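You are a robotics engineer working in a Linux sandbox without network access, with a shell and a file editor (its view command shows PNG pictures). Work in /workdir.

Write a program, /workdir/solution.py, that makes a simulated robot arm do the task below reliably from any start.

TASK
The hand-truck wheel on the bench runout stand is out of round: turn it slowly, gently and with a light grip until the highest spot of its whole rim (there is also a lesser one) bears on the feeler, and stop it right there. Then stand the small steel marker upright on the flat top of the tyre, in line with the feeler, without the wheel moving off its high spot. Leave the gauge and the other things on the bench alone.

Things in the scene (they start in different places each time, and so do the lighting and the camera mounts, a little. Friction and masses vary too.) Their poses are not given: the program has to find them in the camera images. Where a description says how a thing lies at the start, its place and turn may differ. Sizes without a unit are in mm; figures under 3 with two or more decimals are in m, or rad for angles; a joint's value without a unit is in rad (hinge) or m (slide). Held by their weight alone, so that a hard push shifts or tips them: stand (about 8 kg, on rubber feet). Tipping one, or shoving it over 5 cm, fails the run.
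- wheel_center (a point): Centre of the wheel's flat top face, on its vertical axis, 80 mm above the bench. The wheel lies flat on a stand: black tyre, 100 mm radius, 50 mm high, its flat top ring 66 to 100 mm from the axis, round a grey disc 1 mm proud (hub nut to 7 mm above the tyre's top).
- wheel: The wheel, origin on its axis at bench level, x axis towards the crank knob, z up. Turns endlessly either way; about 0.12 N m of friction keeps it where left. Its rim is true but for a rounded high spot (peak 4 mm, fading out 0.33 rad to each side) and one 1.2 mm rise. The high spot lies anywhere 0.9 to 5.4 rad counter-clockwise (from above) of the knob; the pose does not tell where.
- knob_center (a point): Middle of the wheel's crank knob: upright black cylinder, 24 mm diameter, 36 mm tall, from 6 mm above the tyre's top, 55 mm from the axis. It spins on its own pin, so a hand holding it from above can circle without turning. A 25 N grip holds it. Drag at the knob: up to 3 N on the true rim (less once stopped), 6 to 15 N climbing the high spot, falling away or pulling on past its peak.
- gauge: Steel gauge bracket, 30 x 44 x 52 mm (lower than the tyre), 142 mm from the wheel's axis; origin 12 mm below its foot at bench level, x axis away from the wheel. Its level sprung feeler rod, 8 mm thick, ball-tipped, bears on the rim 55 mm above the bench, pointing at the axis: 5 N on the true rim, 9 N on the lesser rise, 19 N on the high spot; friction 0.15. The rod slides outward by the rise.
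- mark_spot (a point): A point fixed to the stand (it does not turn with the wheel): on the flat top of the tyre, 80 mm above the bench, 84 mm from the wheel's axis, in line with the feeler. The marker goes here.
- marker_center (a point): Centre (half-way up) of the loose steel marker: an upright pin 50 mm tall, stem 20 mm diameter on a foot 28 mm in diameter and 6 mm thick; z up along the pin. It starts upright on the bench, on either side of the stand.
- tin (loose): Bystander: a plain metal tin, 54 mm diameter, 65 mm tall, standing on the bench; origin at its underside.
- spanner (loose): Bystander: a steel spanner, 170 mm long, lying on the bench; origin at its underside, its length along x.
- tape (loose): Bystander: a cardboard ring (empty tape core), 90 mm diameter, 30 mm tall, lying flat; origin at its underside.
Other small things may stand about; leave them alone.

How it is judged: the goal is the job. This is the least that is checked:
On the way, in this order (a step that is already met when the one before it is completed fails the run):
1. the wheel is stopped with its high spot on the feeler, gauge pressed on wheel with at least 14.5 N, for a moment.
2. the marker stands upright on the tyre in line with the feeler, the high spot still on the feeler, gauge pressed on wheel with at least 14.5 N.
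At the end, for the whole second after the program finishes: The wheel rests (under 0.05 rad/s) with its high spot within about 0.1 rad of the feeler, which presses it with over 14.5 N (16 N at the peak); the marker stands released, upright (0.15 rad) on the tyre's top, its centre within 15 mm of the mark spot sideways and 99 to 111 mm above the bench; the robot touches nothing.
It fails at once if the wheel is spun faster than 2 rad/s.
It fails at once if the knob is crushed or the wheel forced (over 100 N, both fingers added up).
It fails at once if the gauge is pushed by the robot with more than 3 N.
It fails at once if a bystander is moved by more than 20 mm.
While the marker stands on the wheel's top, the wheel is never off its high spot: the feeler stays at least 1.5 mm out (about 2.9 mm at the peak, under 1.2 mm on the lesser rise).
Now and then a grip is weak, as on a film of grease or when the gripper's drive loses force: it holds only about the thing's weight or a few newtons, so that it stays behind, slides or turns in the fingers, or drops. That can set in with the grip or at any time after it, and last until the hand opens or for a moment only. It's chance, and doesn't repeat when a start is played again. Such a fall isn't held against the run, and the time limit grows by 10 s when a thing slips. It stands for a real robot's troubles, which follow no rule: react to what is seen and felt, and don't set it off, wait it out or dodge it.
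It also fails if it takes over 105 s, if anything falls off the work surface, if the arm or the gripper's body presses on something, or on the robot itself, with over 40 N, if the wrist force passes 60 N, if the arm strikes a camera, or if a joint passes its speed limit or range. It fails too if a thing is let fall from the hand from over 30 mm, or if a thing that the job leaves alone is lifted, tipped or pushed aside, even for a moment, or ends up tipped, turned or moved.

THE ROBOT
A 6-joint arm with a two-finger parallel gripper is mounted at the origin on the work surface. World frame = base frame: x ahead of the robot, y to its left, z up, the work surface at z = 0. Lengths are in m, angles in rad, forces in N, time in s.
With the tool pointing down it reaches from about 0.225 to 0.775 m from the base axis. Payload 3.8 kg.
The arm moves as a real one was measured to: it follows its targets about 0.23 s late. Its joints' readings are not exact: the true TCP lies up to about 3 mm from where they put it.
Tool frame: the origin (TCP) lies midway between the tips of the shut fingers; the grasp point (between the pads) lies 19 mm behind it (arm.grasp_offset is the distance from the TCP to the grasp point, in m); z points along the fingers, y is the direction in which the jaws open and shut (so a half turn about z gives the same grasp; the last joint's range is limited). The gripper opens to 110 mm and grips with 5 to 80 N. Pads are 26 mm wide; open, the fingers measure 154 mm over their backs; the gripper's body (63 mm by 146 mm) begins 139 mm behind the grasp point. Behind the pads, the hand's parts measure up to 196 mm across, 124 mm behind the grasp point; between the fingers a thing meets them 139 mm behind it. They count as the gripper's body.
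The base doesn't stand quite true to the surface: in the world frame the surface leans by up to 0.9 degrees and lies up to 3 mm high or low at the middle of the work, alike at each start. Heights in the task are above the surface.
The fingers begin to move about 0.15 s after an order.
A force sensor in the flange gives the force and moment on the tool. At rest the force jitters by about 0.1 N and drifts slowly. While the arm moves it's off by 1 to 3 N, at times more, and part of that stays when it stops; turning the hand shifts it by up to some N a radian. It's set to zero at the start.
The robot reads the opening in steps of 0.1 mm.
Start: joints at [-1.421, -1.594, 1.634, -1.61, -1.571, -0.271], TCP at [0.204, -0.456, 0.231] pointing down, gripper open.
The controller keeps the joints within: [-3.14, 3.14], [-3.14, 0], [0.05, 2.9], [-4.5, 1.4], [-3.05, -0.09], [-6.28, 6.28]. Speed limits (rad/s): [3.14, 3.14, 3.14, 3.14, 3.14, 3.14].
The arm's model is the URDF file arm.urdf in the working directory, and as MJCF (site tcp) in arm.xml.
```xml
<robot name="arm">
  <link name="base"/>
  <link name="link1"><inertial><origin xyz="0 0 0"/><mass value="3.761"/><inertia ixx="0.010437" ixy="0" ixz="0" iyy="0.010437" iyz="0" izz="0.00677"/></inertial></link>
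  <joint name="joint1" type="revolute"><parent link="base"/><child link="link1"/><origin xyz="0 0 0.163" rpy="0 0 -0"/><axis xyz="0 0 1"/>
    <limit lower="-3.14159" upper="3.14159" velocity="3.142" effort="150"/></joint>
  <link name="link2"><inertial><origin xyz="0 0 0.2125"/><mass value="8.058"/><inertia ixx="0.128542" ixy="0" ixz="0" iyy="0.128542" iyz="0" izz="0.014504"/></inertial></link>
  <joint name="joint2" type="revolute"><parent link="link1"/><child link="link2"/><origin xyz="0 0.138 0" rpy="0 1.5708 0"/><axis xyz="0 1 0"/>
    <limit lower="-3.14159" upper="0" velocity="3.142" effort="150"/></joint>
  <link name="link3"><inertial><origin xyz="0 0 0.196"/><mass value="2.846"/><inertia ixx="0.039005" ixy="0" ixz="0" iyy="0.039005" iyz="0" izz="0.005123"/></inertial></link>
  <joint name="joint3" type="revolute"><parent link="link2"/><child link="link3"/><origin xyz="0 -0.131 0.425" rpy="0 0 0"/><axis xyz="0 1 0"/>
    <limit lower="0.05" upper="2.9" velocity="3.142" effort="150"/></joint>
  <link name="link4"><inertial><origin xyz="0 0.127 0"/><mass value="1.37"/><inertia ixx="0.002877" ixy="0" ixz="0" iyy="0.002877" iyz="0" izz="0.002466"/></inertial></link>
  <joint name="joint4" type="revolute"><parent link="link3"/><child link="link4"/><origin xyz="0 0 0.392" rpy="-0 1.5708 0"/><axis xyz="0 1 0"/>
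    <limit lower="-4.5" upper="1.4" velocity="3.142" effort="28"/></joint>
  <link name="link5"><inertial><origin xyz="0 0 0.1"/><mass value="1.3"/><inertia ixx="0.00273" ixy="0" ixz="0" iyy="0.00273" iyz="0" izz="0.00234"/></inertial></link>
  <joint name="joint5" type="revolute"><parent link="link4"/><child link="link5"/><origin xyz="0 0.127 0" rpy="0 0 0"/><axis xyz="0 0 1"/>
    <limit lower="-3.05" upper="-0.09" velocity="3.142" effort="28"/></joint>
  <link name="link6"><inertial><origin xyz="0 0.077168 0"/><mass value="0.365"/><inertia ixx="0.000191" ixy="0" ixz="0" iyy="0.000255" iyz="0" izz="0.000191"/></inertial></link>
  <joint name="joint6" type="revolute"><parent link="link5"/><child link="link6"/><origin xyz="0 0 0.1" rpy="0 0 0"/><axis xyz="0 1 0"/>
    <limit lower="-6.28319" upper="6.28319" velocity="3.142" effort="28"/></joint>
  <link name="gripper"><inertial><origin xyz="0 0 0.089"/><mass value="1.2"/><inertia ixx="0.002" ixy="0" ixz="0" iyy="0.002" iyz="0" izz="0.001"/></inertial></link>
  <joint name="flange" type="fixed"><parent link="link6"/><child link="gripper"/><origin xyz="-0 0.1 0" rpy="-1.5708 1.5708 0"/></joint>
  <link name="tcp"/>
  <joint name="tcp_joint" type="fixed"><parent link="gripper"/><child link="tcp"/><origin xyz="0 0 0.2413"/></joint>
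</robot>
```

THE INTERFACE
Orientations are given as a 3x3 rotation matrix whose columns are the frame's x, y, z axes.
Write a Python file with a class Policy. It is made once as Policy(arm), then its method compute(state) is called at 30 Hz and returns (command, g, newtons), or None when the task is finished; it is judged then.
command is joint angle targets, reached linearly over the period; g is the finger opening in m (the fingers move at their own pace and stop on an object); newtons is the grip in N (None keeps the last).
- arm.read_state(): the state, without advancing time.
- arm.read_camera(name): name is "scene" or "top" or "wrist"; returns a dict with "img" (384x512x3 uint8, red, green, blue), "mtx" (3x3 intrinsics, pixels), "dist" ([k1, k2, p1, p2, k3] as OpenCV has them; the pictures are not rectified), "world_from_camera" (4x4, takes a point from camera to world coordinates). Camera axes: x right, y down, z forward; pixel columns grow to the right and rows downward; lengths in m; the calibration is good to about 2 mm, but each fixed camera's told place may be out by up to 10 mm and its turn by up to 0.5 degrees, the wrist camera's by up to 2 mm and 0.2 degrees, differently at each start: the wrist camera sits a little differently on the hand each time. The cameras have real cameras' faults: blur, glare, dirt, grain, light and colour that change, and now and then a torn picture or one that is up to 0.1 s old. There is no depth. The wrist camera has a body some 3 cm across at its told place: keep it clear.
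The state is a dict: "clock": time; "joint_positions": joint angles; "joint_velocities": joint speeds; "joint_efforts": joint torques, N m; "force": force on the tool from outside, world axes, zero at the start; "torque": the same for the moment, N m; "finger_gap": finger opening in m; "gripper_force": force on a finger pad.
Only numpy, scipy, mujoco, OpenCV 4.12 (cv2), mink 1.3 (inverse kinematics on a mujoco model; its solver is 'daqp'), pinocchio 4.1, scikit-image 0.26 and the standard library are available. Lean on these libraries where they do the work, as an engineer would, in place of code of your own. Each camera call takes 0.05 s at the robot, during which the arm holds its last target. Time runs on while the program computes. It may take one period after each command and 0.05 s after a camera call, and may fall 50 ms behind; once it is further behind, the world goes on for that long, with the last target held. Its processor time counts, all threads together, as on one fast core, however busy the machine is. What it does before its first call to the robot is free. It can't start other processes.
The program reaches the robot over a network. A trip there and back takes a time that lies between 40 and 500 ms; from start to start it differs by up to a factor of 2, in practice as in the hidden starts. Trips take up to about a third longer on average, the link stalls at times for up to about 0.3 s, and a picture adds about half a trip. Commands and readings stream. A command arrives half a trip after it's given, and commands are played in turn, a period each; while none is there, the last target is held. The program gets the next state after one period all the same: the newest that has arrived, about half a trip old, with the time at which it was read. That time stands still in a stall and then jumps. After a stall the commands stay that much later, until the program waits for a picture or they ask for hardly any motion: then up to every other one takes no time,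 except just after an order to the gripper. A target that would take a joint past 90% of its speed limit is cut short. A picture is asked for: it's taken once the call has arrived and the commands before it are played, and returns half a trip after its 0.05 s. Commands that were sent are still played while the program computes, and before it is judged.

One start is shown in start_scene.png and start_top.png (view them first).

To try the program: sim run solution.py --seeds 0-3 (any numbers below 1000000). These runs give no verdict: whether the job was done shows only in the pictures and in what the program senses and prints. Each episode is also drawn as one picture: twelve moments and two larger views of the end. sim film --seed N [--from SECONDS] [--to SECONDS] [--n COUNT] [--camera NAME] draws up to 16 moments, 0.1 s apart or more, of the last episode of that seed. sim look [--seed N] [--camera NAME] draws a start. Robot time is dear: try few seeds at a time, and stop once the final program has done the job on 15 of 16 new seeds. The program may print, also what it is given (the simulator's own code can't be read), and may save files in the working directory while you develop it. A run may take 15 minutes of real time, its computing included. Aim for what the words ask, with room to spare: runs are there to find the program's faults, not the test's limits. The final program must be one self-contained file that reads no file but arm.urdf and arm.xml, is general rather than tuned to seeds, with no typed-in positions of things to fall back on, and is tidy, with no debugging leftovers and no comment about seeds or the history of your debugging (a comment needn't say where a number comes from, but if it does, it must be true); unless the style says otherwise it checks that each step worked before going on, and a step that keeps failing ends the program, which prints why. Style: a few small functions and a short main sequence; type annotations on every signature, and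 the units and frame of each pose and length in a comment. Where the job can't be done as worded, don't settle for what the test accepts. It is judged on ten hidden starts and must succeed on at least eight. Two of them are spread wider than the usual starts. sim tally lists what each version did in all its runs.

View /workdir/start_scene.png

View /workdir/start_top.png

```bash
cd /workdir; ls -la; cat arm.xml; sim --help; nproc; python -V
```

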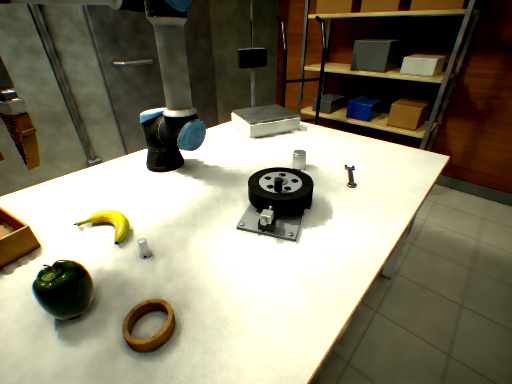

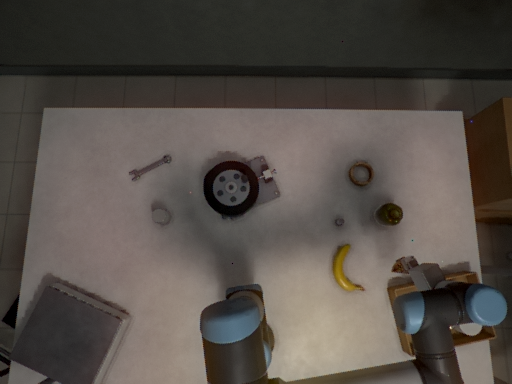

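```text
total 452
drwxr-xr-x  3 agent agent   4096 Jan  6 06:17 .
drwxr-xr-x 23 root  root    4096 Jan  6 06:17 ..
-rw-r--r--  1 agent agent   2853 Jan  1  1970 arm.urdf
-rw-r--r--  1 agent agent   1907 Jan  1  1970 arm.xml
drwxr-xr-x  2 agent agent   4096 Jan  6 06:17 pics
-rw-r--r--  1 agent agent 205637 Jan  1  1970 start_scene.png
-rw-r--r--  1 agent agent 232092 Jan  1  1970 start_top.png
<mujoco model="arm">
  <compiler angle="radian" eulerseq="XYZ"/>
  <worldbody>
    <body name="link1" pos="0 0 0.163" euler="0 0 -0">
      <joint name="joint1" axis="0 0 1" range="-3.14159 3.14159" armature="2.93"/>
      <inertial pos="0 0 0" mass="3.761" fullinertia="0.010437 0.010437 0.00677 0 0 0"/>
      <body name="link2" pos="0 0.138 0" euler="0 1.5708 0">
        <joint name="joint2" axis="0 1 0" range="-3.14159 0" armature="2.94"/>
        <inertial pos="0 0 0.2125" mass="8.058" fullinertia="0.128542 0.128542 0.014504 0 0 0"/>
        <body name="link3" pos="0 -0.131 0.425" euler="0 0 0">
          <joint name="joint3" axis="0 1 0" range="0.05 2.9" armature="2.6"/>
          <inertial pos="0 0 0.196" mass="2.846" fullinertia="0.039005 0.039005 0.005123 0 0 0"/>
          <body name="link4" pos="0 0 0.392" euler="-0 1.5708 0">
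            <joint name="joint4" axis="0 1 0" range="-4.5 1.4" armature="0.307"/>
            <inertial pos="0 0.127 0" mass="1.37" fullinertia="0.002877 0.002877 0.002466 0 0 0"/>
            <body name="link5" pos="0 0.127 0" euler="0 0 0">
              <joint name="joint5" axis="0 0 1" range="-3.05 -0.09" armature="0.302"/>
              <inertial pos="0 0 0.1" mass="1.3" fullinertia="0.00273 0.00273 0.00234 0 0 0"/>
              <body name="link6" pos="0 0 0.1" euler="0 0 0">
                <joint name="joint6" axis="0 1 0" range="-6.28319 6.28319" armature="0.292"/>
                <inertial pos="0 0.077168 0" mass="0.365" fullinertia="0.000191 0.000255 0.000191 0 0 0"/>
                <body name="gripper" pos="-0 0.1 0" euler="-1.5708 1.5708 0">
                  <inertial pos="0 0 0.089" mass="1.2" diaginertia="0.002 0.002 0.001"/>
                  <site name="tcp" pos="0 0 0.2413"/>
                </body>
              </body>
            </body>
          </body>
        </body>
      </body>
    </body>
  </worldbody>
</mujoco>usage: sim [-h] {run,look,film,tally} ...

positional arguments:
  {run,look,film,tally}

options:
  -h, --help            show this help message and exit
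4
Python 3.13.15
```

```bash
cd /workdir; for c in run look film tally; do sim $c --help; done; for s in 0 1 2 3 4 5; do sim look --seed $s --camera top; done; sim look --seed 0 --camera wrist; ls pics
```

```text
usage: sim run [-h] [--seeds SEEDS] [--film] program

positional arguments:
  program

options:
  -h, --help     show this help message and exit
  --seeds SEEDS
  --film
usage: sim look [-h] [--seed SEED] [--camera CAMERA]

options:
  -h, --help       show this help message and exit
  --seed SEED
  --camera CAMERA
usage: sim film [-h] [--seed SEED] [--from START] [--to STOP] [--n N]
                [--camera CAMERA]

options:
  -h, --help       show this help message and exit
  --seed SEED
  --from START
  --to STOP
  --n N
  --camera CAMERA
usage: sim tally [-h] [program]

positional arguments:
  program

options:
  -h, --help  show this help message and exit
picture: /workdir/pics/look_1.png
picture: /workdir/pics/look_2.png
picture: /workdir/pics/look_3.png
picture: /workdir/pics/look_4.png
picture: /workdir/pics/look_5.png
picture: /workdir/pics/look_6.png
picture: /workdir/pics/look_7.png
look_1.png
look_2.png
look_3.png
look_4.png
look_5.png
look_6.png
look_7.png
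```

```bash
cd /workdir; for s in 6 7 8 9 10 11; do sim look --seed $s --camera top; done; python -c "
import cv2,numpy as np
L=[cv2.imread(f'pics/look_{i}.png') for i in [1,2,3,4,5,6,8,9,10,11,12,13]]
print(L[0].shape)
cv2.imwrite('m.png',np.vstack([np.hstack(L[i:i+3]) for i in (0,3,6,9)]))"
```

View /workdir/m.png

View /workdir/pics/look_7.png

```text
picture: /workdir/pics/look_8.png
picture: /workdir/pics/look_9.png
picture: /workdir/pics/look_10.png
picture: /workdir/pics/look_11.png
picture: /workdir/pics/look_12.png
picture: /workdir/pics/look_13.png
(384, 512, 3)
```

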